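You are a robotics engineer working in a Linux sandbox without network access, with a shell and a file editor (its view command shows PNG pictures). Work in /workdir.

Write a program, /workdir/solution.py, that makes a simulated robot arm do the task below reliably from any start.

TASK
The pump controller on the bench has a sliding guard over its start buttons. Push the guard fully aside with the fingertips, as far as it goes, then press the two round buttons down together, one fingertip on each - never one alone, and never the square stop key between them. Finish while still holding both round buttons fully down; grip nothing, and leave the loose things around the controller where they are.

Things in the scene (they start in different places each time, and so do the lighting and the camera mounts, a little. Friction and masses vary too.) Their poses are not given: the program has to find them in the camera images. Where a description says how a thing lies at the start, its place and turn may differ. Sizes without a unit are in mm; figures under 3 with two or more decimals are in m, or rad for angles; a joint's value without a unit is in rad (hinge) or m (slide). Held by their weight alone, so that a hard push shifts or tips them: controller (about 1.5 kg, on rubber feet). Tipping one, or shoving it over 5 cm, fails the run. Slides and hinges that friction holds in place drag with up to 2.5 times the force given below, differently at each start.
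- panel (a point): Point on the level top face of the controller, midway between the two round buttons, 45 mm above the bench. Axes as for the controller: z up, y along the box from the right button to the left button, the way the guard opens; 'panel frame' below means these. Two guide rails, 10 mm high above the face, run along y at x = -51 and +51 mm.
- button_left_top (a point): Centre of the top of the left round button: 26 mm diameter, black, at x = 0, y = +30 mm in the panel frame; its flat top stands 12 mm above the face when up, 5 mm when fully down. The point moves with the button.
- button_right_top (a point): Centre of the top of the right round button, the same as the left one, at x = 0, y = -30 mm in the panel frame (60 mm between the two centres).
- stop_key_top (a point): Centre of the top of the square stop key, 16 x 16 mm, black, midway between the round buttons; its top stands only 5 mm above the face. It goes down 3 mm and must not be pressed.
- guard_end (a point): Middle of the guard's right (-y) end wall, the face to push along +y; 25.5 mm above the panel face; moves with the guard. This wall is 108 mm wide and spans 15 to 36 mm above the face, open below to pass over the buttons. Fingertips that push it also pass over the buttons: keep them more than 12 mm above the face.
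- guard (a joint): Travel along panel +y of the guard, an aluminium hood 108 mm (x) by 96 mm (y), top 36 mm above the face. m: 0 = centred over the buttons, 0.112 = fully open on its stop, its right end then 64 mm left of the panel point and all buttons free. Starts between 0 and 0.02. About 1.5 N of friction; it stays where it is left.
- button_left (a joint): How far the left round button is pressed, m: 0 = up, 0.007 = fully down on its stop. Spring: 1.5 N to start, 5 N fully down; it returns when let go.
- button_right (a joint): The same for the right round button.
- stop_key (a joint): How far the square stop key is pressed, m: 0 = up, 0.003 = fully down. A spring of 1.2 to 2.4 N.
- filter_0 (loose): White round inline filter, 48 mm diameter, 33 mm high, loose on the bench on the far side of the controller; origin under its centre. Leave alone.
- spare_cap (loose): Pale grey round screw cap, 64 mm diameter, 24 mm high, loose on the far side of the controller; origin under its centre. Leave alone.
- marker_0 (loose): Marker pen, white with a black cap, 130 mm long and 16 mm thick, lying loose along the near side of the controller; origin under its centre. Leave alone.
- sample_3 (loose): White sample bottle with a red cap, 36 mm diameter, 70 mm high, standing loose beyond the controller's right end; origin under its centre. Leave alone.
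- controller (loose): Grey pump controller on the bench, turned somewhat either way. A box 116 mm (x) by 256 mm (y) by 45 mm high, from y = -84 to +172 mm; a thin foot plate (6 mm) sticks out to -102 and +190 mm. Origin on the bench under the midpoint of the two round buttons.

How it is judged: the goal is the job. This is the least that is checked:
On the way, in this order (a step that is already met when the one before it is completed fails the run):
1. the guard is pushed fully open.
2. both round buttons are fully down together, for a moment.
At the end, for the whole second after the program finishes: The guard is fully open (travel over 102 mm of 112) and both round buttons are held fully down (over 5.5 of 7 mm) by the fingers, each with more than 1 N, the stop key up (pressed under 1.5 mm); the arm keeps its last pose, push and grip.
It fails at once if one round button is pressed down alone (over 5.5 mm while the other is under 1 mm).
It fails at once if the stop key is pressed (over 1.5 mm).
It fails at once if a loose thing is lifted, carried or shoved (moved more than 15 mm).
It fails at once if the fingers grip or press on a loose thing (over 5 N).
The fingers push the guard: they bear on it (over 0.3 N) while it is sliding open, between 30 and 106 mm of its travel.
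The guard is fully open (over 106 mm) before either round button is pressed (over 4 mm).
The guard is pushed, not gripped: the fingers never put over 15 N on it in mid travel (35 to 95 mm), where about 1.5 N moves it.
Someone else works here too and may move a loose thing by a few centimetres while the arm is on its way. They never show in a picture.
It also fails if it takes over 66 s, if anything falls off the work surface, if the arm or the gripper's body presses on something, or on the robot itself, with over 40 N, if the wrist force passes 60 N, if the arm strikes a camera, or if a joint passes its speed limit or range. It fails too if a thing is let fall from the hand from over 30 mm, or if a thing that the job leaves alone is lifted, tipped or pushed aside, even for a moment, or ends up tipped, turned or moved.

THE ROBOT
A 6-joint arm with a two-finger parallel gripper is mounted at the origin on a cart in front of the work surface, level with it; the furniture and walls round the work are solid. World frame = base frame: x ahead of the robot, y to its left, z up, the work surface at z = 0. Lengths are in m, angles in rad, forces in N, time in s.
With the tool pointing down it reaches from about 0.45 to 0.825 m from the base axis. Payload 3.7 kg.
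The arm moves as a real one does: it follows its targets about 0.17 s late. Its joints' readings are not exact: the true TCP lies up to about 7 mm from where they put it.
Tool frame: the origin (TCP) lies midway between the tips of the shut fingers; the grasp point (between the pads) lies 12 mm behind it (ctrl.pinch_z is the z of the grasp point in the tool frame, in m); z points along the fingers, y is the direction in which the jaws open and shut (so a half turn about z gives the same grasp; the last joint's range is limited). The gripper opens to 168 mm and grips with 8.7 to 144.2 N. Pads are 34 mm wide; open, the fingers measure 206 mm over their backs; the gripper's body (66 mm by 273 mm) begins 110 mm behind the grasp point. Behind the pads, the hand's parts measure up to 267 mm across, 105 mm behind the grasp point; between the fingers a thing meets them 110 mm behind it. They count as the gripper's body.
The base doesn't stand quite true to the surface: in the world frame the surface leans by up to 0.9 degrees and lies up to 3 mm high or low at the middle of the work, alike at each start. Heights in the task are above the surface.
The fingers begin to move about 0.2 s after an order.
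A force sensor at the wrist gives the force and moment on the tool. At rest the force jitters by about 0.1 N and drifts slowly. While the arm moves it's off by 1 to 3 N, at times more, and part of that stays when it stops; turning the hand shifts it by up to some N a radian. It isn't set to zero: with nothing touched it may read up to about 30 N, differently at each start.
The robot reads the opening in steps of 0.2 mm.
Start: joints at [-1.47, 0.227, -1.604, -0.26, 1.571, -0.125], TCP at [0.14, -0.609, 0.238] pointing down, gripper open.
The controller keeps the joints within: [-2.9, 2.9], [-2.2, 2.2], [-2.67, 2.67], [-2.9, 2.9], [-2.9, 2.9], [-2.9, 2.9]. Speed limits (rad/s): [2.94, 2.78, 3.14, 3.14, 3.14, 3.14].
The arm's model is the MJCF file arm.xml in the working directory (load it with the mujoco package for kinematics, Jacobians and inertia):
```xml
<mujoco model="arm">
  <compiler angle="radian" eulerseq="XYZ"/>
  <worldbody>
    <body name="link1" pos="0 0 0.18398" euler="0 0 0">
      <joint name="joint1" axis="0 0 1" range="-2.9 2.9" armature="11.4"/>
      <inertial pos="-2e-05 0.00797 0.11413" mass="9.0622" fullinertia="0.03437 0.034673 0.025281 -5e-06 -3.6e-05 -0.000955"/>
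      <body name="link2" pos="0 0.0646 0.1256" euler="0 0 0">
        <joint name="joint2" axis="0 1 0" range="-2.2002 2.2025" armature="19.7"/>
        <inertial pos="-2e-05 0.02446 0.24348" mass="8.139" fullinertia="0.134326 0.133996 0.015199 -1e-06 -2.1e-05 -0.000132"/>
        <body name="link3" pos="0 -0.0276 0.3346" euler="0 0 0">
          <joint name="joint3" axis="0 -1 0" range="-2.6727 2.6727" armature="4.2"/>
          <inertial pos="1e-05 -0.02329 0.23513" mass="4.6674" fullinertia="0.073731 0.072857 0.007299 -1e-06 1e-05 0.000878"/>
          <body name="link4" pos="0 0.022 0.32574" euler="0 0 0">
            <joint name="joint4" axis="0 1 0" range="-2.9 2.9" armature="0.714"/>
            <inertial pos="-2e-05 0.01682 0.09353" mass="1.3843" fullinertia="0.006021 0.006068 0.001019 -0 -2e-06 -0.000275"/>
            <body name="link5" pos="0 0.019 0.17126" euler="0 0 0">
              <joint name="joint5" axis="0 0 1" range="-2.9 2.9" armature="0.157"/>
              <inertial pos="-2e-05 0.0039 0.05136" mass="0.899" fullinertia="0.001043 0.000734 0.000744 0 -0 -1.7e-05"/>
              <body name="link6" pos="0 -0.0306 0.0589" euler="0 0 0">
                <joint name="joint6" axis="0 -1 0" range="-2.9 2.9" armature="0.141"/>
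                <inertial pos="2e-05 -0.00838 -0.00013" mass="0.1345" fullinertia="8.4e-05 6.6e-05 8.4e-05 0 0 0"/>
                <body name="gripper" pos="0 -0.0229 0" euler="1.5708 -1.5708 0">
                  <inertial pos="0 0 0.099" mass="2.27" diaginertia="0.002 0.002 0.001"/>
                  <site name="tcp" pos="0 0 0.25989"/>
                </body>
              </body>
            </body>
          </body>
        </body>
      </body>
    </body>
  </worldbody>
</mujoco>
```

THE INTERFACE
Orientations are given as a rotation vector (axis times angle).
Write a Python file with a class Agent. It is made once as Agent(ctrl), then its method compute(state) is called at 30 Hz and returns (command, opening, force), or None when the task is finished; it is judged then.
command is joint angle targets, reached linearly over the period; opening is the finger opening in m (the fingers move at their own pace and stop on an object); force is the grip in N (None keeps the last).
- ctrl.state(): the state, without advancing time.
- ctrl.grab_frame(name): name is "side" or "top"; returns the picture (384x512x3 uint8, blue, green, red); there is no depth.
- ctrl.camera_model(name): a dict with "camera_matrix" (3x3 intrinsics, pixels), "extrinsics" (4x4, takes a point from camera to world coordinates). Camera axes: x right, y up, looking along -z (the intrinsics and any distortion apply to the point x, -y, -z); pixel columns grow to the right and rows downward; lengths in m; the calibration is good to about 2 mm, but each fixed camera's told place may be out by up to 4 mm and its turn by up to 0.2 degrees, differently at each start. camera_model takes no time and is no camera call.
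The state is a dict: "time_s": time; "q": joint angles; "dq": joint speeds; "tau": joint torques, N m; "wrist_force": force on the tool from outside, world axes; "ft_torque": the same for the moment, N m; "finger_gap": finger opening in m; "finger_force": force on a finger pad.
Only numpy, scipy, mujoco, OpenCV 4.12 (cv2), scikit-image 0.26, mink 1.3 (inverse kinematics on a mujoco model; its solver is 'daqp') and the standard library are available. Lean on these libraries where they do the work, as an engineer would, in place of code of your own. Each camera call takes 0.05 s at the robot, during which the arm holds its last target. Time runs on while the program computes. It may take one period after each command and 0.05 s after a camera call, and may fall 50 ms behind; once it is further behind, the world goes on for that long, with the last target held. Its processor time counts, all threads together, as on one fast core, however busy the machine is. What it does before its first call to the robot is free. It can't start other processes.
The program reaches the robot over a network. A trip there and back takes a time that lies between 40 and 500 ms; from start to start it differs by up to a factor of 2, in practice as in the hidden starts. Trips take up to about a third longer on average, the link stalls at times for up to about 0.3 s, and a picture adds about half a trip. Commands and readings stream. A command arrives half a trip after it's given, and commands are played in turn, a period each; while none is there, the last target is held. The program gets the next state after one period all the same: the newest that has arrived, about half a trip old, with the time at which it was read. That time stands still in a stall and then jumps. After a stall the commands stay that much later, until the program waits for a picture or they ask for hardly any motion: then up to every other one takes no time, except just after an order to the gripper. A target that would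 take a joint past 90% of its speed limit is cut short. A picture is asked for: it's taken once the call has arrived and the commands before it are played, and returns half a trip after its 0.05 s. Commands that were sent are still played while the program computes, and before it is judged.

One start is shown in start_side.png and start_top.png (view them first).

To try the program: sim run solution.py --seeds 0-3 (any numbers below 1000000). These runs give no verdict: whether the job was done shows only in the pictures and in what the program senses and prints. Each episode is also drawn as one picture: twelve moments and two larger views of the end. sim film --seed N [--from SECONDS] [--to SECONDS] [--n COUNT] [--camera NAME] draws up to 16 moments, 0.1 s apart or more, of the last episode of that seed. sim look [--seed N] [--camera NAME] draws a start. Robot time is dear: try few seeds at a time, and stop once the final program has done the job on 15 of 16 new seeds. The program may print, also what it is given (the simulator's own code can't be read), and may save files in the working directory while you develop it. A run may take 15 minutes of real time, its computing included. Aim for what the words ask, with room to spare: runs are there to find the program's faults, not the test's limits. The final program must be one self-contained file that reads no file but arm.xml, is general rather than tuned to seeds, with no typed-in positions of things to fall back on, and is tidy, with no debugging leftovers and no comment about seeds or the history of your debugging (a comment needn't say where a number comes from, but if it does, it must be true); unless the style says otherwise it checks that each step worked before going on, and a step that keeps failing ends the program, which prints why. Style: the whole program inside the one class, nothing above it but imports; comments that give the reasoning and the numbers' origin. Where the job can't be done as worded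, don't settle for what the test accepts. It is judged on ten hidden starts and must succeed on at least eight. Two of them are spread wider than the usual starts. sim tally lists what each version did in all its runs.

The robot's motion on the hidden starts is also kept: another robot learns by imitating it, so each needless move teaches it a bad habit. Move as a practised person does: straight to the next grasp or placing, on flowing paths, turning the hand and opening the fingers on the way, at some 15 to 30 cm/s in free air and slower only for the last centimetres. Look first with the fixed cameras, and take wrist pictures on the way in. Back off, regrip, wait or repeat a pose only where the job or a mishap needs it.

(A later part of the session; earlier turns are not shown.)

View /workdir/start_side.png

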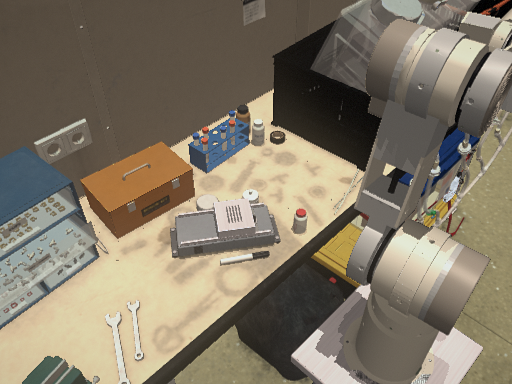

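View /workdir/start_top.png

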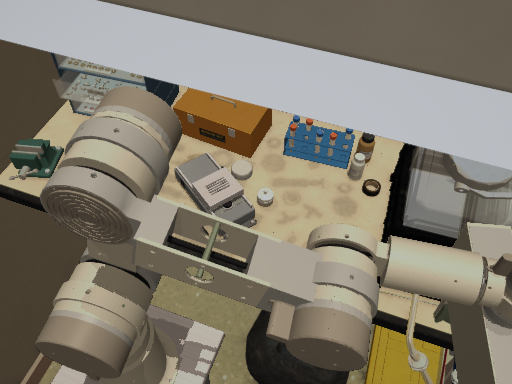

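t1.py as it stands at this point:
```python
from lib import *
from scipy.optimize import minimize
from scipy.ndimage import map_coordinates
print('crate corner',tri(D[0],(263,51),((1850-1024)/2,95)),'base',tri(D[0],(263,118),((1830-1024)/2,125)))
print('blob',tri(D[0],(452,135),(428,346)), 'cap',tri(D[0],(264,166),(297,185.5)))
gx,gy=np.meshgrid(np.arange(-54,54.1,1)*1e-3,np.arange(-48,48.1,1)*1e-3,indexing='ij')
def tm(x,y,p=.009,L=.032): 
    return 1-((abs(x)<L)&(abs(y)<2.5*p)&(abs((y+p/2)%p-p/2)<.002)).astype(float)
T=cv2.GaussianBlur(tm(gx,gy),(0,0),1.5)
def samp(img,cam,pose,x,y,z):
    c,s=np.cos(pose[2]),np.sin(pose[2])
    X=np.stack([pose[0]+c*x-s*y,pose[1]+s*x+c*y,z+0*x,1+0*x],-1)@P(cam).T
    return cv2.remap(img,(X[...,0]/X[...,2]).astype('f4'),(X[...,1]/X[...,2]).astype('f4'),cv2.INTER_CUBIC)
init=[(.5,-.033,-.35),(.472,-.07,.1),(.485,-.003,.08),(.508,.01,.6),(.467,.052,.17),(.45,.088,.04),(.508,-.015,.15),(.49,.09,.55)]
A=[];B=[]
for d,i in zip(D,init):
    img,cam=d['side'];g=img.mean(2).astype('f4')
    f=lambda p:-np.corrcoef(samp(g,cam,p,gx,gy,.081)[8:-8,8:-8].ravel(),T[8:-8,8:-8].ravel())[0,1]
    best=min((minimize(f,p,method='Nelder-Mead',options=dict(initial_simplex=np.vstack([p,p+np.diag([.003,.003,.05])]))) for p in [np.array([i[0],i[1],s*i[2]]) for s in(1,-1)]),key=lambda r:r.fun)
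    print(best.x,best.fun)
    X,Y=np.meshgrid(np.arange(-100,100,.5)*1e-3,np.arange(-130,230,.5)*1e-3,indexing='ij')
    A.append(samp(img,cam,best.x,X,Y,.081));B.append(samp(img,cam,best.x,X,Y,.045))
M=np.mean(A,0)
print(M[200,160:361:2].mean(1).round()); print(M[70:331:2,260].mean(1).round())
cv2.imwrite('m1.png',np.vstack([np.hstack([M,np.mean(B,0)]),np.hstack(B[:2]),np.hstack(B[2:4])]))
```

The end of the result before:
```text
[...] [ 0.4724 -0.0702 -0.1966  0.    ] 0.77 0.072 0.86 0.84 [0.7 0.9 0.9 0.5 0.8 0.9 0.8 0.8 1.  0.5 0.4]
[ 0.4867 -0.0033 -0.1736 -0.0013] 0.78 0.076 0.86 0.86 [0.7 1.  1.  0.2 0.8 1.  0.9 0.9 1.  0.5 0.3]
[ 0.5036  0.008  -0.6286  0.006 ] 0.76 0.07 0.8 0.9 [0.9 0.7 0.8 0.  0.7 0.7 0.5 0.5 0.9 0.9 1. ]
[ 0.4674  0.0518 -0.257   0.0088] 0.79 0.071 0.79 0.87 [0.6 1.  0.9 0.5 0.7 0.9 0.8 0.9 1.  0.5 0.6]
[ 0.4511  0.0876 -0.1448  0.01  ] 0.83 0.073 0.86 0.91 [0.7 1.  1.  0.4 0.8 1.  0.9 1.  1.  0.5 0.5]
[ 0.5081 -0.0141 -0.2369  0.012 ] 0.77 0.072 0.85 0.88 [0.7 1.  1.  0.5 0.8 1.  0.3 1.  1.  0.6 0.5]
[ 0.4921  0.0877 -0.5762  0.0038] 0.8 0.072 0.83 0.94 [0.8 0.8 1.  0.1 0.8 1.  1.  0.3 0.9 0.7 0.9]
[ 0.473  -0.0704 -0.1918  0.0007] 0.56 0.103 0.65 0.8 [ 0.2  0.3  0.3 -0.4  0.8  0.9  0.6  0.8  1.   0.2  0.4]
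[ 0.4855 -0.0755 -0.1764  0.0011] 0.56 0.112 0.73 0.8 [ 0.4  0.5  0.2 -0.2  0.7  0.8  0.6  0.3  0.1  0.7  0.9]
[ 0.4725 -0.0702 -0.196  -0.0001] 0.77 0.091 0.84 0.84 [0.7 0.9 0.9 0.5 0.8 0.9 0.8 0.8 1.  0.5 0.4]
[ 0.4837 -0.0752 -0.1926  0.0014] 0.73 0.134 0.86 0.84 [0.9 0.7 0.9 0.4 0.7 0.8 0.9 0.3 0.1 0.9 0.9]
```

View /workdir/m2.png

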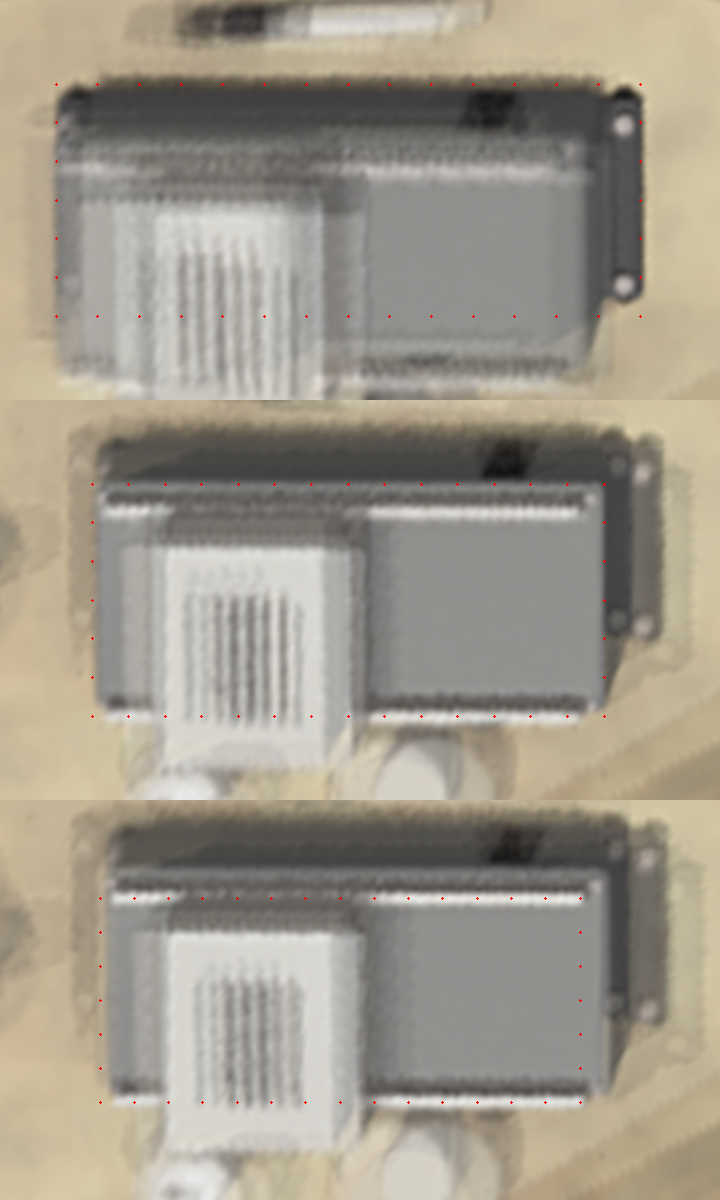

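```bash
cd /workdir; cat > solution.py <<'E'
from collections import deque

import cv2
import mink
import mujoco
import numpy as np
from scipy.optimize import minimize


class Agent:
    class StepFailed(Exception):
        pass

    PERIOD = 1 / 30
    FACE_Z = 0.045
    LID_Z = 0.081
    GUARD_HALF = 0.048
    GUARD_STROKE = 0.112
    BUTTON_PITCH = 0.060
    BUTTON_Z = FACE_Z + 0.012
    FINGER = 0.019
    SHUT_GAP = 0.002
    PRESS_GAP = BUTTON_PITCH - FINGER
    PUSH_Z = FACE_Z + 0.024
    HOVER_Z = 0.125
    STANDOFF = 0.020
    ATTEMPTS = 1

    def __init__(self, ctrl):
        self.ctrl = ctrl
        self.model = mujoco.MjModel.from_xml_path("arm.xml")
        self.planned = mink.Configuration(self.model)
        self.measured = mink.Configuration(self.model)
        self.tcp_task = mink.FrameTask("tcp", "site", position_cost=1, orientation_cost=1)
        self.templates = self.make_slot_templates()
        self.make_edge_model()
        self.forces = deque(maxlen=3)
        self.roll = 0.0
        self.script = self.job()

    def compute(self, state):
        self.state = state
        self.measured.update(state["q"])
        self.tcp = self.measured.data.site("tcp").xpos.copy()
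        self.forces.append(state["wrist_force"])
        self.force = np.mean(self.forces, axis=0)
        return next(self.script, None)

    def job(self):
        self.planned.update(self.state["q"])
        x_axis = self.planned.data.site("tcp").xmat[[0, 3]]
        self.pose = np.r_[self.tcp, np.arctan2(x_axis[1], x_axis[0]), self.state["finger_gap"]]
        self.look((0.55, 0.0), (0.25, 0.36))
        yield from self.fly_in()
        self.look(self.lid[:2], (0.11, 0.11))
        yield from self.open_guard()
        yield from self.press_buttons()

    def at(self, y, z, gap):
        return np.r_[self.panel + y * self.along + [0, 0, z], self.yaw, gap]

    def behind_guard(self, z):
        y = self.travel - self.GUARD_HALF - self.STANDOFF - self.FINGER - self.SHUT_GAP / 2
        return self.at(y, z, self.SHUT_GAP)

    def fly_in(self):
        start, goal = self.pose, self.behind_guard(self.HOVER_Z)
        middle = (start + goal) / 2
        middle[:2] *= 0.48 / np.hypot(*middle[:2])
        bend = 2 * middle - (start + goal) / 2
        bend[2] = start[2]
        path = self.curve(start, bend, goal)
        path[:, 4] = self.SHUT_GAP
        for pose in self.timed(path, 0.30):
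            yield self.command(pose)

    def open_guard(self):
        above, low = self.behind_guard(self.HOVER_Z), self.behind_guard(self.PUSH_Z)
        y_low = (low[:3] - self.panel) @ self.along
        y_open = self.GUARD_STROKE - self.GUARD_HALF - self.FINGER - self.PRESS_GAP / 2
        descent = self.curve(self.pose, above, above, low, low, self.at(y_low + 0.014, self.PUSH_Z, self.SHUT_GAP))
        y = np.linspace(y_low + 0.015, y_open + 0.02, 120)
        gaps = np.interp(y, [y_low + 0.025, y_open - 0.03], [self.SHUT_GAP, self.PRESS_GAP])
        push = np.array([self.at(a, self.PUSH_Z, g) for a, g in zip(y, gaps)])
        speeds = np.r_[np.interp(descent[:, 2], [self.PUSH_Z, self.HOVER_Z], [0.05, 0.15]),
                       np.interp(y, [y_low + 0.025, y_low + 0.04, y_open - 0.035, y_open - 0.008], [0.05, 0.08, 0.08, 0.008])]
        rest = self.force
        for pose in self.timed(np.vstack([descent, push]), speeds):
            yield self.command(pose)
            if -(self.force - rest) @ self.along > 7:
                break
        self.y_stop = (self.tcp - self.panel) @ self.along
        print("stop", self.y_stop - y_open)
        self.panel = self.panel + (self.y_stop - y_open) * self.along

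    def press_buttons(self):
        over = self.at(0, self.PUSH_Z, self.PRESS_GAP)
        path = self.curve(self.pose, over, over, self.at(0, self.PUSH_Z - 0.004, self.PRESS_GAP))
        for pose in self.timed(path, 0.06, 0.012):
            yield self.command(pose)
        rest = self.force
        while self.force[2] - rest[2] < 16 and self.pose[2] > 0.035:
            load = self.force[2] - rest[2]
            speed = np.interp(load, [2, 4, 10], [0.010, 0.005, 0.002])
            yield self.command(self.pose - [0, 0, speed * self.PERIOD, 0, 0])
        for _ in range(25):
            yield self.command(self.pose)

    @staticmethod
    def curve(*points):
        from scipy.interpolate import BPoly
        return BPoly(np.array(points)[:, None], [0, 1])(np.linspace(0, 1, 80))

    def timed(self, path, top_speed, end_speed=0.0):
        steps = np.linalg.norm(np.diff(path[:, :3], axis=0), axis=1) + 1e-9
        s = np.r_[0, np.cumsum(steps)]
        caps = np.full(len(s), top_speed) ** 2
        caps[0], caps[-1] = 0, end_speed ** 2
        v = np.sqrt((caps + 2 * 0.5 * abs(s[:, None] - s)).min(axis=1))
        t = np.r_[0, np.cumsum(2 * steps / (v[1:] + v[:-1]))]
        ticks = np.arange(self.PERIOD, t[-1] + self.PERIOD, self.PERIOD)
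        return np.column_stack([np.interp(ticks, t, column) for column in path.T])

    def command(self, pose):
        self.pose = pose
        rotation = mink.SO3.from_rpy_radians(np.pi + self.roll, 0, pose[3])
        self.tcp_task.set_target(mink.SE3.from_rotation_and_translation(rotation, pose[:3]))
        for _ in range(2):
            step = mink.solve_ik(self.planned, [self.tcp_task], 1.0, "daqp", damping=1e-8)
            self.planned.integrate_inplace(step, 1.0)
        return self.planned.q, pose[4], 20.0

    def look(self, centre, half):
        frame, camera = self.ctrl.grab_frame("side"), self.ctrl.camera_model("side")
        fit, score = self.locate(frame, camera, centre, half)
        print(fit.round(4), round(score, 2))
        self.lid, self.yaw, self.travel = np.r_[fit[:2], 0], fit[2], fit[3]
        self.along = self.turn(self.yaw)[:, 1]
        self.panel = self.lid - self.travel * self.along

    @staticmethod
    def turn(yaw):
        return mink.SO3.from_z_radians(yaw).as_matrix()

    @staticmethod
    def detail(image):
        return cv2.GaussianBlur(image, (0, 0), 0.8) - cv2.GaussianBlur(image, (0, 0), 4)

    def make_slot_templates(self):
        x, y = np.mgrid[-60:60.1:0.5, -60:60.1:0.5]
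        slots = (abs(x) < 31) & (abs(y) < 20) & (abs((y + 4) % 8 - 4) < 2)
        templates = {}
        for degrees in range(-72, 73, 4):
            spin = cv2.getRotationMatrix2D((120, 120), degrees, 1)
            fine = cv2.warpAffine(-slots.astype(np.float32), spin, slots.shape)
            coarse = cv2.GaussianBlur(fine, (0, 0), 2)[::4, ::4]
            templates[np.radians(degrees)] = self.detail(coarse)[10:-10, 10:-10]
        return templates

    def make_edge_model(self):
        slots = [("x", y + d, y, -28, 28, 81) for y in range(-16, 17, 8) for d in (-4, 4)]
        lid = [("x", 45.5, 50.5, -50, 50, 81), ("x", -45.5, -50.5, -50, 50, 81),
               ("y", 51.5, 56.5, -44, 44, 81), ("y", -51.5, -56.5, -44, 44, 81)]
        box = [("y", -51, -44, 75, 155, 55), ("y", 51, 46, 75, 155, 55),
               ("y", -60.5, -55.5, -80, 168, 0),
               ("x", 192.5, 187.5, -44, 44, 1), ("x", -104.5, -99.5, -44, 0, 6),
               ("x", 169.5, 174.5, -45, 45, 45), ("x", -86.5, -81.5, -50, 20, 45)]
        pairs = []
        for axis, light, dark, first, last, z in slots + lid + box:
            pairs.append([[(t, c, z) if axis == "x" else (c, t, z) for t in np.linspace(first, last, 24)]
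                          for c in (light, dark)])
        self.edges = np.array(pairs).swapaxes(0, 1) / 1000
        self.on_box = np.arange(len(pairs)) >= len(slots + lid)
        self.weights = np.r_[np.full(len(slots), 0.4), np.ones(len(lid + box))]

    def edge_score(self, image, projection, fit):
        x, y, yaw, travel = fit
        points = self.edges.copy()
        points[:, self.on_box, :, 1] -= travel
        world = points.reshape(2, -1, 3) @ self.turn(yaw).T + [x, y, 0]
        uvw = world @ projection[:, :3].T + projection[:, 3]
        light, dark = cv2.remap(image, (uvw[..., :2] / uvw[..., 2:]).astype(np.float32), None, cv2.INTER_LINEAR)
        contrast = np.tanh((light - dark) / 0.35).reshape(len(self.weights), -1).mean(axis=1)
        contrast[-2:] = abs(contrast[-2:])
        return self.weights @ contrast / self.weights.sum()

    def locate(self, frame, camera, centre, half):
        projection = camera["camera_matrix"] @ np.diag([1, -1, -1]) @ np.linalg.inv(camera["extrinsics"])[:3]
        image = np.log(cv2.cvtColor(frame, cv2.COLOR_BGR2GRAY).astype(np.float32) + 8)
        cell = 0.002
        x0, y0 = np.subtract(centre, half)
        plane = np.array([[0, cell, x0], [cell, 0, y0], [0, 0, self.LID_Z], [0, 0, 1]])
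        size = int(2 * half[1] / cell), int(2 * half[0] / cell)
        plan = cv2.warpPerspective(image, projection @ plane, size, flags=cv2.INTER_CUBIC | cv2.WARP_INVERSE_MAP)
        plan = np.tanh(self.detail(plan) / 0.2)
        matches = []
        for yaw, template in self.templates.items():
            _, match, _, (col, row) = cv2.minMaxLoc(cv2.matchTemplate(plan, template, cv2.TM_CCOEFF_NORMED))
            mid = len(template) // 2
            matches.append((match, x0 + (row + mid) * cell, y0 + (col + mid) * cell, yaw))

        def cost(fit):
            return -self.edge_score(image, projection, fit)

        travels = np.arange(0, 0.03, 0.002)
        guess = min((np.r_[m[1:], t] for m in sorted(matches)[-3:] for t in travels), key=cost)
        simplex = guess + np.vstack([np.zeros(4), np.diag([0.0015, 0.0015, 0.02, 0.0015])])
        best = minimize(cost, guess, method="Nelder-Mead",
                        options={"initial_simplex": simplex, "xatol": 3e-4, "fatol": 2e-3})
        return best.x, -best.fun
E
cat > tail.py <<'E'


import pickle as _pk
_Base = Agent
class _Ctrl:
    def __init__(s, c): s.c = c; s.pics = []
    def grab_frame(s, n):
        f = s.c.grab_frame(n); s.pics.append((n, f, s.c.camera_model(n))); return f
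    def __getattr__(s, a): return getattr(s.c, a)
class Agent(_Base):
    def __init__(s, c):
        super().__init__(_Ctrl(c)); s.log = []
    def compute(s, st):
        out = super().compute(st)
        g = s.script.gi_yieldfrom
        s.log.append(dict(st=st, tcp=s.tcp, pose=getattr(s,'pose',None), roll=s.roll, panel=getattr(s,'panel',None), along=getattr(s,'along',None), ph=g.__name__ if g else ''))
        if out is None:
            for n in ('side', 'top'): s.ctrl.grab_frame(n)
            key = '%d' % abs(s.ctrl.pics[0][2]['extrinsics'][0, 3] * 1e6)
            print('log', key)
            _pk.dump((s.log, s.ctrl.pics), open('data/r%s.pkl' % key, 'wb'))
        return out
E
cat > show.py <<'E'
import pickle,sys,numpy as np
np.set_printoptions(precision=1,suppress=True,linewidth=200,floatmode='fixed')
log,pics=pickle.load(open('data/r%s.pkl'%sys.argv[1],'rb'));step=int(sys.argv[2])
L=[l for l in log if l['ph']!='fly_in'];f0=L[0]['st']['wrist_force'];m0=L[0]['st']['ft_torque'];a=L[0]['along'];o=L[0]['panel']
R=np.array([np.cross(a,[0,0,1]),a,[0,0,1]])
for l in L[::step]:
    s=l['st'];print('%.2f'%s['time_s'],l['ph'][:5],R@(l['pose'][:3]-o)*1e3,R@(l['tcp']-o)*1e3,'F',R@(s['wrist_force']-f0),'M*100',R@(s['ft_torque']-m0)*100,'gap %.1f'%(s['finger_gap']*1e3),'ff %.1f'%s['finger_force'],'roll %.2f'%np.degrees(l['roll']))
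E
cat solution.py tail.py > dev.py; sim run dev.py --seeds 0 | tee out.txt; python show.py $(awk '/log/{print $2}' out.txt) 2
```

```text
seed 0: ran (11.8 s, 0.07 s of it while the program computed)
  peaks (forces smoothed over 0.04 s; joint_speed as a share of its limit): {'wrist_N': 31.31, 'joint_speed': 0.21}
  printed:
    [ 4.726e-01 -7.020e-02 -1.945e-01  3.000e-04] 0.76
    [ 4.727e-01 -7.050e-02 -1.937e-01 -4.000e-04] 0.68
    stop -0.006104847249401021
    log 148514
seed 0 drawn, picture: /workdir/pics/film_10_0.png
1 run
2.74 open_ [ -0.2 -88.2 124.8] [  -9.8 -107.0  134.8] F [0.0 0.0 0.0] M*100 [0.0 0.0 0.0] gap 1.9 ff 0.0 roll 0.00
3.08 open_ [ -0.1 -88.3 122.6] [ -0.9 -89.2 125.6] F [-0.2 -1.5  1.4] M*100 [-9.8  1.3 -1.6] gap 1.9 ff 0.0 roll 0.00
3.13 open_ [ -0.0 -88.3 118.1] [ -0.6 -89.0 125.5] F [-0.6 -2.0  1.1] M*100 [-12.9   4.4  -1.0] gap 1.9 ff 0.0 roll 0.00
3.20 open_ [ -0.0 -88.3 111.4] [ -0.3 -89.0 125.6] F [-0.7 -2.5  1.5] M*100 [-13.2   4.5  -0.3] gap 1.9 ff 0.0 roll 0.00
3.27 open_ [ -0.0 -88.2 103.6] [  0.1 -89.1 125.7] F [-0.7 -2.1  2.0] M*100 [-11.7   8.6  -1.2] gap 1.9 ff 0.0 roll 0.00
3.33 open_ [ -0.0 -87.9  96.6] [  1.2 -89.3 125.4] F [-0.5 -2.4  2.6] M*100 [-13.6   4.7  -0.6] gap 1.9 ff 0.0 roll 0.00
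3.40 open_ [ -0.0 -87.6  90.4] [  1.9 -89.4 123.0] F [-0.9 -2.6  3.7] M*100 [-13.6   4.7   0.7] gap 1.9 ff 0.0 roll 0.00
3.47 open_ [ -0.0 -87.1  84.8] [  1.8 -89.2 117.6] F [-1.0 -1.9  2.8] M*100 [-11.1   6.4  -0.4] gap 1.9 ff 0.0 roll 0.00
3.53 open_ [ -0.0 -86.4  80.0] [  1.3 -88.9 110.3] F [-0.1 -1.7  0.8] M*100 [-12.7   5.7   0.1] gap 1.9 ff 0.0 roll 0.00
3.60 open_ [ -0.0 -85.4  75.7] [  0.7 -88.6 102.5] F [-1.4 -2.3  0.3] M*100 [-15.0   5.3  -0.9] gap 1.9 ff 0.0 roll 0.00
3.66 open_ [ -0.0 -83.8  72.2] [  0.3 -88.2  96.1] F [-1.1 -2.7  0.6] M*100 [-14.3   3.0  -0.5] gap 1.9 ff 0.0 roll 0.00
3.73 open_ [ -0.0 -81.1  69.9] [ -0.0 -87.7  88.9] F [-0.7 -2.2  1.1] M*100 [-13.2   4.9  -0.6] gap 1.9 ff 0.0 roll 0.00
3.81 open_ [ -0.0 -77.8  69.1] [ -0.1 -87.1  82.8] F [-0.4 -2.6  0.8] M*100 [-16.3   3.5  -1.5] gap 1.9 ff 0.0 roll 0.00
3.88 open_ [ -0.0 -74.5  69.0] [ -0.1 -86.2  78.1] F [-0.3 -2.1  1.5] M*100 [-16.8   4.0  -1.8] gap 1.9 ff 0.0 roll 0.00
3.93 open_ [  0.0 -71.2  69.0] [ -0.2 -85.0  74.6] F [-1.4 -2.3  0.5] M*100 [-17.3   4.2  -0.6] gap 1.9 ff 0.0 roll 0.00
4.00 open_ [ -0.0 -67.8  69.0] [ -0.4 -82.9  71.5] F [-1.6 -2.2  0.9] M*100 [-17.6   4.0  -1.4] gap 1.9 ff 0.0 roll 0.00
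4.08 open_ [  0.0 -64.5  69.0] [ -0.5 -79.7  69.5] F [-0.6 -2.5  1.3] M*100 [-14.5   5.8  -0.4] gap 1.9 ff 0.0 roll 0.00
4.13 open_ [ -0.0 -61.1  69.0] [ -0.3 -77.0  69.1] F [-0.3 -3.7  1.3] M*100 [-14.6   5.1  -0.5] gap 1.9 ff 0.0 roll 0.00
4.21 open_ [  0.0 -57.2  69.0] [  0.1 -73.4  69.1] F [-0.1 -2.3  1.7] M*100 [-13.5   2.5  -0.7] gap 1.9 ff 0.0 roll 0.00
4.26 open_ [ -0.0 -52.7  69.0] [  0.1 -71.2  69.2] F [-0.7 -5.2  2.0] M*100 [-75.9  21.3  -3.1] gap 1.9 ff 1.1 roll 0.00
4.34 open_ [  0.0 -47.6  69.0] [  0.1 -67.1  69.2] F [-2.0 -4.8  1.1] M*100 [-71.4  27.7  -1.3] gap 1.9 ff 1.1 roll 0.00
4.41 open_ [  0.0 -42.3  69.0] [  0.1 -63.8  69.2] F [-2.3 -4.0  1.9] M*100 [-72.2  31.1  -1.4] gap 1.9 ff 1.1 roll 0.00
4.47 open_ [ -0.0 -37.0  69.0] [  0.1 -60.6  69.2] F [-2.0 -4.2  2.1] M*100 [-74.1  37.0  -1.3] gap 2.1 ff 1.1 roll 0.00
4.53 open_ [  0.0 -31.6  69.0] [  0.1 -57.2  69.2] F [-2.0 -4.0  3.0] M*100 [-72.9  42.2   0.2] gap 3.7 ff 1.1 roll 0.00
4.61 open_ [ -0.0 -26.3  69.0] [  0.2 -51.5  69.2] F [-2.3 -5.5  3.6] M*100 [-88.0  39.1  -1.8] gap 6.8 ff 1.1 roll 0.00
4.67 open_ [ -0.0 -21.0  69.0] [  0.2 -46.4  69.2] F [-1.8 -6.2  3.4] M*100 [-85.9  30.2  -2.7] gap 9.7 ff 1.2 roll 0.00
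4.74 open_ [ -0.0 -15.6  69.0] [  0.2 -41.1  69.2] F [-1.4 -6.1  3.9] M*100 [-85.1  22.6  -1.7] gap 13.1 ff 1.2 roll 0.00
4.80 open_ [  0.0 -10.3  69.0] [  0.2 -36.3  69.2] F [-1.5 -4.9  3.3] M*100 [-71.0  15.7  -2.6] gap 16.2 ff 1.2 roll 0.00
4.87 open_ [-0.0 -5.5 69.0] [  0.2 -30.9  69.2] F [-0.7 -5.1  4.0] M*100 [-72.9   7.6  -4.3] gap 19.7 ff 1.2 roll 0.00
4.93 open_ [ 0.0 -1.4 69.0] [  0.2 -25.5  69.2] F [-0.3 -3.7  4.0] M*100 [-71.1   1.3  -4.2] gap 23.4 ff 1.2 roll 0.00
5.00 open_ [-0.0  2.0 69.0] [  0.2 -20.2  69.2] F [-0.1 -5.0  4.0] M*100 [-71.3  -1.5  -4.2] gap 26.8 ff 1.2 roll 0.00
5.06 open_ [ 0.0  4.9 69.0] [  0.2 -15.5  69.2] F [ 0.3 -5.0  3.3] M*100 [-68.9 -19.5  -7.2] gap 30.1 ff 1.2 roll 0.00
5.13 open_ [-0.0  7.2 69.0] [ 0.1 -9.7 69.2] F [ 0.1 -4.9  1.9] M*100 [-69.1 -44.0  -8.9] gap 34.2 ff 1.2 roll 0.00
5.21 open_ [ 0.0  9.2 69.0] [-0.1 -4.5 69.2] F [ 1.2 -5.6  2.1] M*100 [-79.3 -45.0  -9.2] gap 38.2 ff 1.1 roll 0.00
5.27 open_ [-0.0 10.9 69.0] [-0.2 -1.0 69.1] F [ 1.6 -4.8  2.9] M*100 [-64.4 -42.7 -10.3] gap 40.1 ff 1.1 roll 0.00
5.34 open_ [ 0.0 12.3 69.0] [-0.3  2.7 69.1] F [-0.1 -3.9  3.6] M*100 [-60.5 -16.5  -7.0] gap 40.7 ff 1.1 roll 0.00
5.41 open_ [ 0.0 13.5 69.0] [-0.2  5.4 69.0] F [-1.7 -3.7  3.0] M*100 [-60.3  19.1  -1.2] gap 40.9 ff 1.1 roll 0.00
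5.46 open_ [-0.0 14.4 69.0] [-0.2  7.1 69.0] F [-1.8 -4.6  3.4] M*100 [-61.1  22.8  -0.5] gap 40.9 ff 1.0 roll 0.00
5.53 open_ [-0.0 15.3 69.0] [-0.2  9.3 68.9] F [-1.2 -4.4  3.3] M*100 [-60.5  21.9  -0.4] gap 40.9 ff 1.0 roll 0.00
5.60 open_ [-0.0 16.0 69.0] [-0.2 10.9 68.9] F [-2.1 -4.2  3.4] M*100 [-60.2  30.4   0.7] gap 40.9 ff 1.0 roll 0.00
5.67 open_ [ 0.0 16.6 69.0] [-0.1 12.2 68.9] F [-1.5 -4.1  3.6] M*100 [-60.6  33.1   0.3] gap 40.9 ff 1.0 roll 0.00
5.74 open_ [ 0.0 17.1 69.0] [-0.1 13.5 68.9] F [-1.5 -4.3  3.4] M*100 [-61.0  34.9   1.9] gap 40.9 ff 1.0 roll 0.00
5.81 open_ [-0.0 17.6 69.0] [-0.1 14.5 68.9] F [-1.9 -3.7  2.8] M*100 [-60.3  38.4   2.0] gap 40.9 ff 1.0 roll 0.00
5.86 open_ [-0.0 18.2 69.0] [-0.1 15.1 68.9] F [-2.1 -3.9  2.9] M*100 [-60.6  41.4   1.9] gap 40.9 ff 1.0 roll 0.00
5.94 open_ [-0.0 18.7 69.0] [-0.1 16.0 68.9] F [-1.9 -4.2  2.7] M*100 [-62.1  43.6   2.0] gap 40.9 ff 1.0 roll 0.00
5.99 open_ [-0.0 19.2 69.0] [-0.1 16.5 68.9] F [-2.0 -3.7  2.6] M*100 [-61.4  43.7   2.8] gap 40.9 ff 1.0 roll 0.00
6.07 open_ [ 0.0 19.8 69.0] [-0.1 17.1 68.9] F [-2.4 -3.8  2.8] M*100 [-62.5  47.7   3.6] gap 40.9 ff 1.0 roll 0.00
6.13 open_ [ 0.0 20.3 69.0] [-0.1 17.7 68.9] F [-2.6 -4.2  2.2] M*100 [-62.7  46.2   2.6] gap 40.9 ff 1.0 roll 0.00
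6.21 open_ [-0.0 20.8 69.0] [-0.1 18.3 68.9] F [-2.5 -4.1  2.4] M*100 [-66.3  51.2   2.2] gap 40.9 ff 1.3 roll 0.00
6.28 open_ [-0.0 21.4 69.0] [-0.1 18.4 69.0] F [-3.3 -7.8  3.5] M*100 [-159.4   73.0    3.5] gap 40.9 ff 2.8 roll 0.00
6.34 press [ 0.0 20.3 69.0] [-0.1 18.4 69.0] F [-3.9 -9.5  4.1] M*100 [-201.3   92.3    4.2] gap 40.9 ff 3.7 roll 0.00
6.41 press [ 0.0 17.0 69.0] [-0.0 18.8 69.0] F [-1.7 -8.4  2.3] M*100 [-180.1   36.0   -2.6] gap 40.9 ff 3.1 roll 0.00
6.47 press [ 0.0 13.0 69.0] [ 0.0 19.2 69.1] F [-1.4 -8.5  1.9] M*100 [-178.4   16.7   -5.0] gap 40.9 ff 3.1 roll 0.00
6.53 press [-0.0  9.0 69.0] [ 0.0 19.7 69.1] F [-0.9 -8.1  1.9] M*100 [-169.1    6.8   -7.1] gap 40.9 ff 2.9 roll 0.00
6.60 press [ 0.0  5.0 68.9] [ 0.1 19.7 69.1] F [-1.0 -6.3  1.8] M*100 [-122.4   11.4   -3.6] gap 40.9 ff 2.1 roll 0.00
6.67 press [ 0.0  1.0 68.8] [ 0.2 19.4 69.1] F [-0.6 -0.9  2.3] M*100 [ 2.3  2.8 -0.6] gap 40.9 ff 0.0 roll 0.00
6.73 press [ 0.0 -3.0 68.5] [ 0.5 17.3 69.1] F [-0.6 -1.9  1.8] M*100 [-7.8  2.5 -0.1] gap 40.9 ff 0.0 roll 0.00
6.80 press [ 0.0 -6.0 66.7] [ 0.5 13.5 69.0] F [-1.0 -2.1  1.5] M*100 [-12.8   4.1  -0.8] gap 40.9 ff 0.0 roll 0.00
6.88 press [ 0.0 -6.1 65.0] [ 0.2  8.6 68.7] F [-0.5 -2.1  2.3] M*100 [-13.2   5.1  -1.0] gap 40.9 ff 0.0 roll 0.00
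6.92 press [ 0.0 -6.1 64.3] [ 0.0  5.4 68.6] F [-1.6 -1.8  2.0] M*100 [-13.5   5.4  -0.8] gap 40.9 ff 0.0 roll 0.00
7.00 press [ 0.0 -6.1 63.7] [ 0.1  0.6 68.6] F [-1.1 -2.1  1.3] M*100 [-17.1   7.3  -1.1] gap 40.9 ff 0.0 roll 0.00
7.06 press [ 0.0 -6.1 63.0] [ 0.6 -2.8 68.6] F [-1.0 -2.9  2.6] M*100 [-23.1   5.1  -0.9] gap 40.9 ff 0.0 roll 0.00
7.14 press [ 0.0 -6.1 62.3] [ 0.7 -5.5 67.2] F [-0.8 -2.4  2.8] M*100 [-22.2   4.0  -0.6] gap 40.9 ff 0.0 roll 0.00
7.20 press [ 0.0 -6.1 61.7] [ 0.3 -6.0 65.6] F [-0.8 -2.1  1.4] M*100 [-17.2   4.7  -0.8] gap 40.9 ff 0.0 roll 0.00
7.28 press [ 0.0 -6.1 61.0] [-0.2 -6.0 64.0] F [-0.6 -2.0  0.9] M*100 [-12.1   5.5  -0.9] gap 40.9 ff 0.0 roll 0.00
7.34 press [ 0.0 -6.1 60.3] [-0.2 -6.0 63.2] F [-0.3 -2.4  1.4] M*100 [-15.1   3.2   0.2] gap 40.9 ff 0.0 roll 0.00
7.40 press [ 0.0 -6.1 59.7] [-0.1 -6.0 62.8] F [-0.6 -2.2  1.9] M*100 [-14.5   3.7  -0.8] gap 40.9 ff 0.0 roll 0.00
7.47 press [ 0.0 -6.1 59.0] [ 0.0 -6.1 62.3] F [-0.5 -2.3  1.6] M*100 [-15.0   2.8  -0.5] gap 40.9 ff 0.0 roll 0.00
7.54 press [ 0.0 -6.1 58.3] [ 0.1 -6.1 61.6] F [-0.4 -1.5  1.7] M*100 [-13.3   2.8  -1.1] gap 40.9 ff 0.0 roll 0.00
7.61 press [ 0.0 -6.1 57.7] [ 0.1 -6.1 60.9] F [-0.5 -1.9  1.5] M*100 [-13.2   3.4  -0.4] gap 40.9 ff 0.0 roll 0.00
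7.67 press [ 0.0 -6.1 57.0] [ 0.0 -6.1 60.2] F [-0.8 -1.9  1.6] M*100 [-12.4   4.2  -0.8] gap 40.9 ff 0.0 roll 0.00
7.74 press [ 0.0 -6.1 56.3] [ 0.0 -6.1 59.5] F [-0.7 -1.7  1.6] M*100 [-13.0   4.1  -1.1] gap 40.9 ff 0.0 roll 0.00
7.80 press [ 0.0 -6.1 55.7] [ 0.0 -6.1 58.9] F [-0.4 -1.5  1.6] M*100 [-13.3   4.4  -1.4] gap 40.9 ff 0.0 roll 0.00
7.87 press [ 0.0 -6.1 55.0] [ 0.0 -6.1 58.2] F [-0.4 -2.0  1.9] M*100 [-13.5   3.1  -1.6] gap 40.9 ff 0.0 roll 0.00
7.93 press [ 0.0 -6.1 54.3] [ 0.0 -6.1 57.6] F [-0.5 -1.5  1.7] M*100 [-13.3   4.2  -1.4] gap 40.9 ff 0.0 roll 0.00
8.01 press [ 0.0 -6.1 53.7] [ 0.1 -6.1 56.9] F [-2.3 -2.0  4.6] M*100 [-5.2 49.0  1.9] gap 40.9 ff 1.5 roll 0.00
8.07 press [ 0.0 -6.1 53.0] [ 0.1 -6.1 56.3] F [-3.1 -1.4  5.3] M*100 [ 0.4 71.9  3.5] gap 40.9 ff 1.8 roll 0.00
8.13 press [ 0.0 -6.1 52.6] [ 0.1 -6.1 55.7] F [-3.4 -1.5  5.7] M*100 [ 6.1 86.3  3.5] gap 40.9 ff 2.1 roll 0.00
8.20 press [ 0.0 -6.1 52.2] [ 0.1 -6.1 55.0] F [-4.0 -1.3  6.7] M*100 [ 9.2 99.7  4.1] gap 40.9 ff 2.4 roll 0.00
8.27 press [ 0.0 -6.1 51.9] [ 0.0 -6.1 54.3] F [-4.5 -1.1  7.3] M*100 [ 14.3 111.5   3.8] gap 40.9 ff 2.8 roll 0.00
8.33 press [ 0.0 -6.1 51.6] [ 0.0 -6.1 53.7] F [-4.5 -1.7  8.3] M*100 [ 18.5 120.2   3.8] gap 40.9 ff 3.1 roll 0.00
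8.39 press [ 0.0 -6.1 51.3] [ 0.0 -6.1 53.1] F [-5.2 -1.2  8.7] M*100 [ 22.2 128.9   4.9] gap 40.9 ff 3.4 roll 0.00
8.47 press [ 0.0 -6.1 51.0] [ 0.0 -6.1 52.6] F [-5.6 -0.9  9.1] M*100 [ 27.2 138.1   4.6] gap 40.9 ff 3.6 roll 0.00
8.53 press [ 0.0 -6.1 50.8] [ 0.0 -6.1 52.2] F [-5.7 -0.4  9.3] M*100 [ 30.5 148.9   3.8] gap 40.9 ff 3.8 roll 0.00
8.60 press [ 0.0 -6.1 50.6] [ 0.0 -6.1 51.9] F [-6.0 -0.6  9.6] M*100 [ 33.9 159.4   3.0] gap 40.9 ff 4.0 roll 0.00
8.68 press [ 0.0 -6.1 50.3] [ 0.0 -6.1 51.6] F [-6.4 -0.6  9.8] M*100 [ 36.4 169.7   3.9] gap 40.9 ff 4.1 roll 0.00
8.72 press [ 0.0 -6.1 50.1] [ 0.0 -6.1 51.4] F [-6.4 -0.3 10.3] M*100 [ 38.8 174.6   4.8] gap 40.9 ff 4.2 roll 0.00
8.80 press [ 0.0 -6.1 49.9] [ 0.0 -6.1 51.1] F [-6.6 -0.3 10.4] M*100 [ 41.0 181.3   4.6] gap 40.9 ff 4.4 roll 0.00
8.86 press [ 0.0 -6.1 49.7] [ 0.0 -6.1 50.9] F [-7.0 -0.2 10.4] M*100 [ 43.0 184.9   4.7] gap 40.9 ff 4.5 roll 0.00
8.94 press [ 0.0 -6.1 49.5] [ 0.0 -6.1 50.6] F [-7.2 -0.3 10.9] M*100 [ 44.2 191.3   4.2] gap 40.9 ff 4.6 roll 0.00
9.01 press [ 0.0 -6.1 49.4] [ 0.0 -6.1 50.4] F [-7.5 -0.2 11.3] M*100 [ 45.3 197.6   4.7] gap 40.9 ff 4.7 roll 0.00
9.07 press [ 0.0 -6.1 49.2] [ 0.1 -6.1 50.2] F [-10.6  -0.4  15.9] M*100 [ 60.9 288.3   9.2] gap 40.9 ff 7.1 roll 0.00
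9.13 press [ 0.0 -6.1 49.1] [ 0.1 -6.1 50.1] F [-13.8  -0.8  20.2] M*100 [ 59.0 377.5  13.4] gap 40.9 ff 9.2 roll 0.00
9.21 press [ 0.0 -6.1 49.1] [ 0.2 -6.1 50.0] F [-17.1  -1.3  24.3] M*100 [ 68.7 471.2  23.0] gap 41.1 ff 11.4 roll 0.00
9.26 press [ 0.0 -6.1 49.1] [ 0.2 -6.1 49.9] F [-17.9  -1.2  26.6] M*100 [ 71.8 486.9  31.4] gap 41.1 ff 12.6 roll 0.00
9.34 press [ 0.0 -6.1 49.1] [ 0.5 -6.1 50.0] F [-16.0  -0.8  26.0] M*100 [ 73.5 449.1  31.2] gap 41.1 ff 12.2 roll 0.00
9.40 press [ 0.0 -6.1 49.1] [ 0.5 -6.1 49.9] F [-16.8  -1.0  27.8] M*100 [ 77.6 469.4  33.7] gap 41.1 ff 13.1 roll 0.00
9.45 press [ 0.0 -6.1 49.1] [ 0.6 -6.1 49.9] F [-17.1  -1.0  28.4] M*100 [ 80.3 478.1  36.6] gap 41.1 ff 13.4 roll 0.00
9.53 press [ 0.0 -6.1 49.1] [ 0.7 -6.1 49.9] F [-16.8  -1.1  28.1] M*100 [ 80.2 476.9  35.1] gap 41.1 ff 13.4 roll 0.00
9.61 press [ 0.0 -6.1 49.1] [ 0.7 -6.1 49.9] F [-16.8  -1.1  28.1] M*100 [ 78.8 473.8  33.3] gap 41.1 ff 13.3 roll 0.00
9.68 press [ 0.0 -6.1 49.1] [ 0.7 -6.1 49.9] F [-17.1  -1.2  28.0] M*100 [ 78.9 473.2  34.0] gap 41.1 ff 13.2 roll 0.00
9.73 press [ 0.0 -6.1 49.1] [ 0.7 -6.1 49.9] F [-17.1  -0.9  27.9] M*100 [ 79.1 475.4  34.8] gap 41.1 ff 13.2 roll 0.00
9.80 press [ 0.0 -6.1 49.1] [ 0.7 -6.1 49.9] F [-17.0  -0.9  27.9] M*100 [ 78.7 475.4  35.2] gap 41.1 ff 13.3 roll 0.00
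9.88 press [ 0.0 -6.1 49.1] [ 0.7 -6.1 49.9] F [-17.0  -1.0  28.0] M*100 [ 79.2 475.5  34.1] gap 41.1 ff 13.3 roll 0.00
9.93 press [ 0.0 -6.1 49.1] [ 0.7 -6.1 49.9] F [-17.2  -1.0  27.9] M*100 [ 78.9 476.8  35.2] gap 41.1 ff 13.3 roll 0.00
10.00  [ 0.0 -6.1 49.1] [ 0.7 -6.1 49.9] F [-16.9  -1.1  28.0] M*100 [ 79.0 475.9  34.9] gap 41.1 ff 13.3 roll 0.00
```

View /workdir/pics/film_10_0.png

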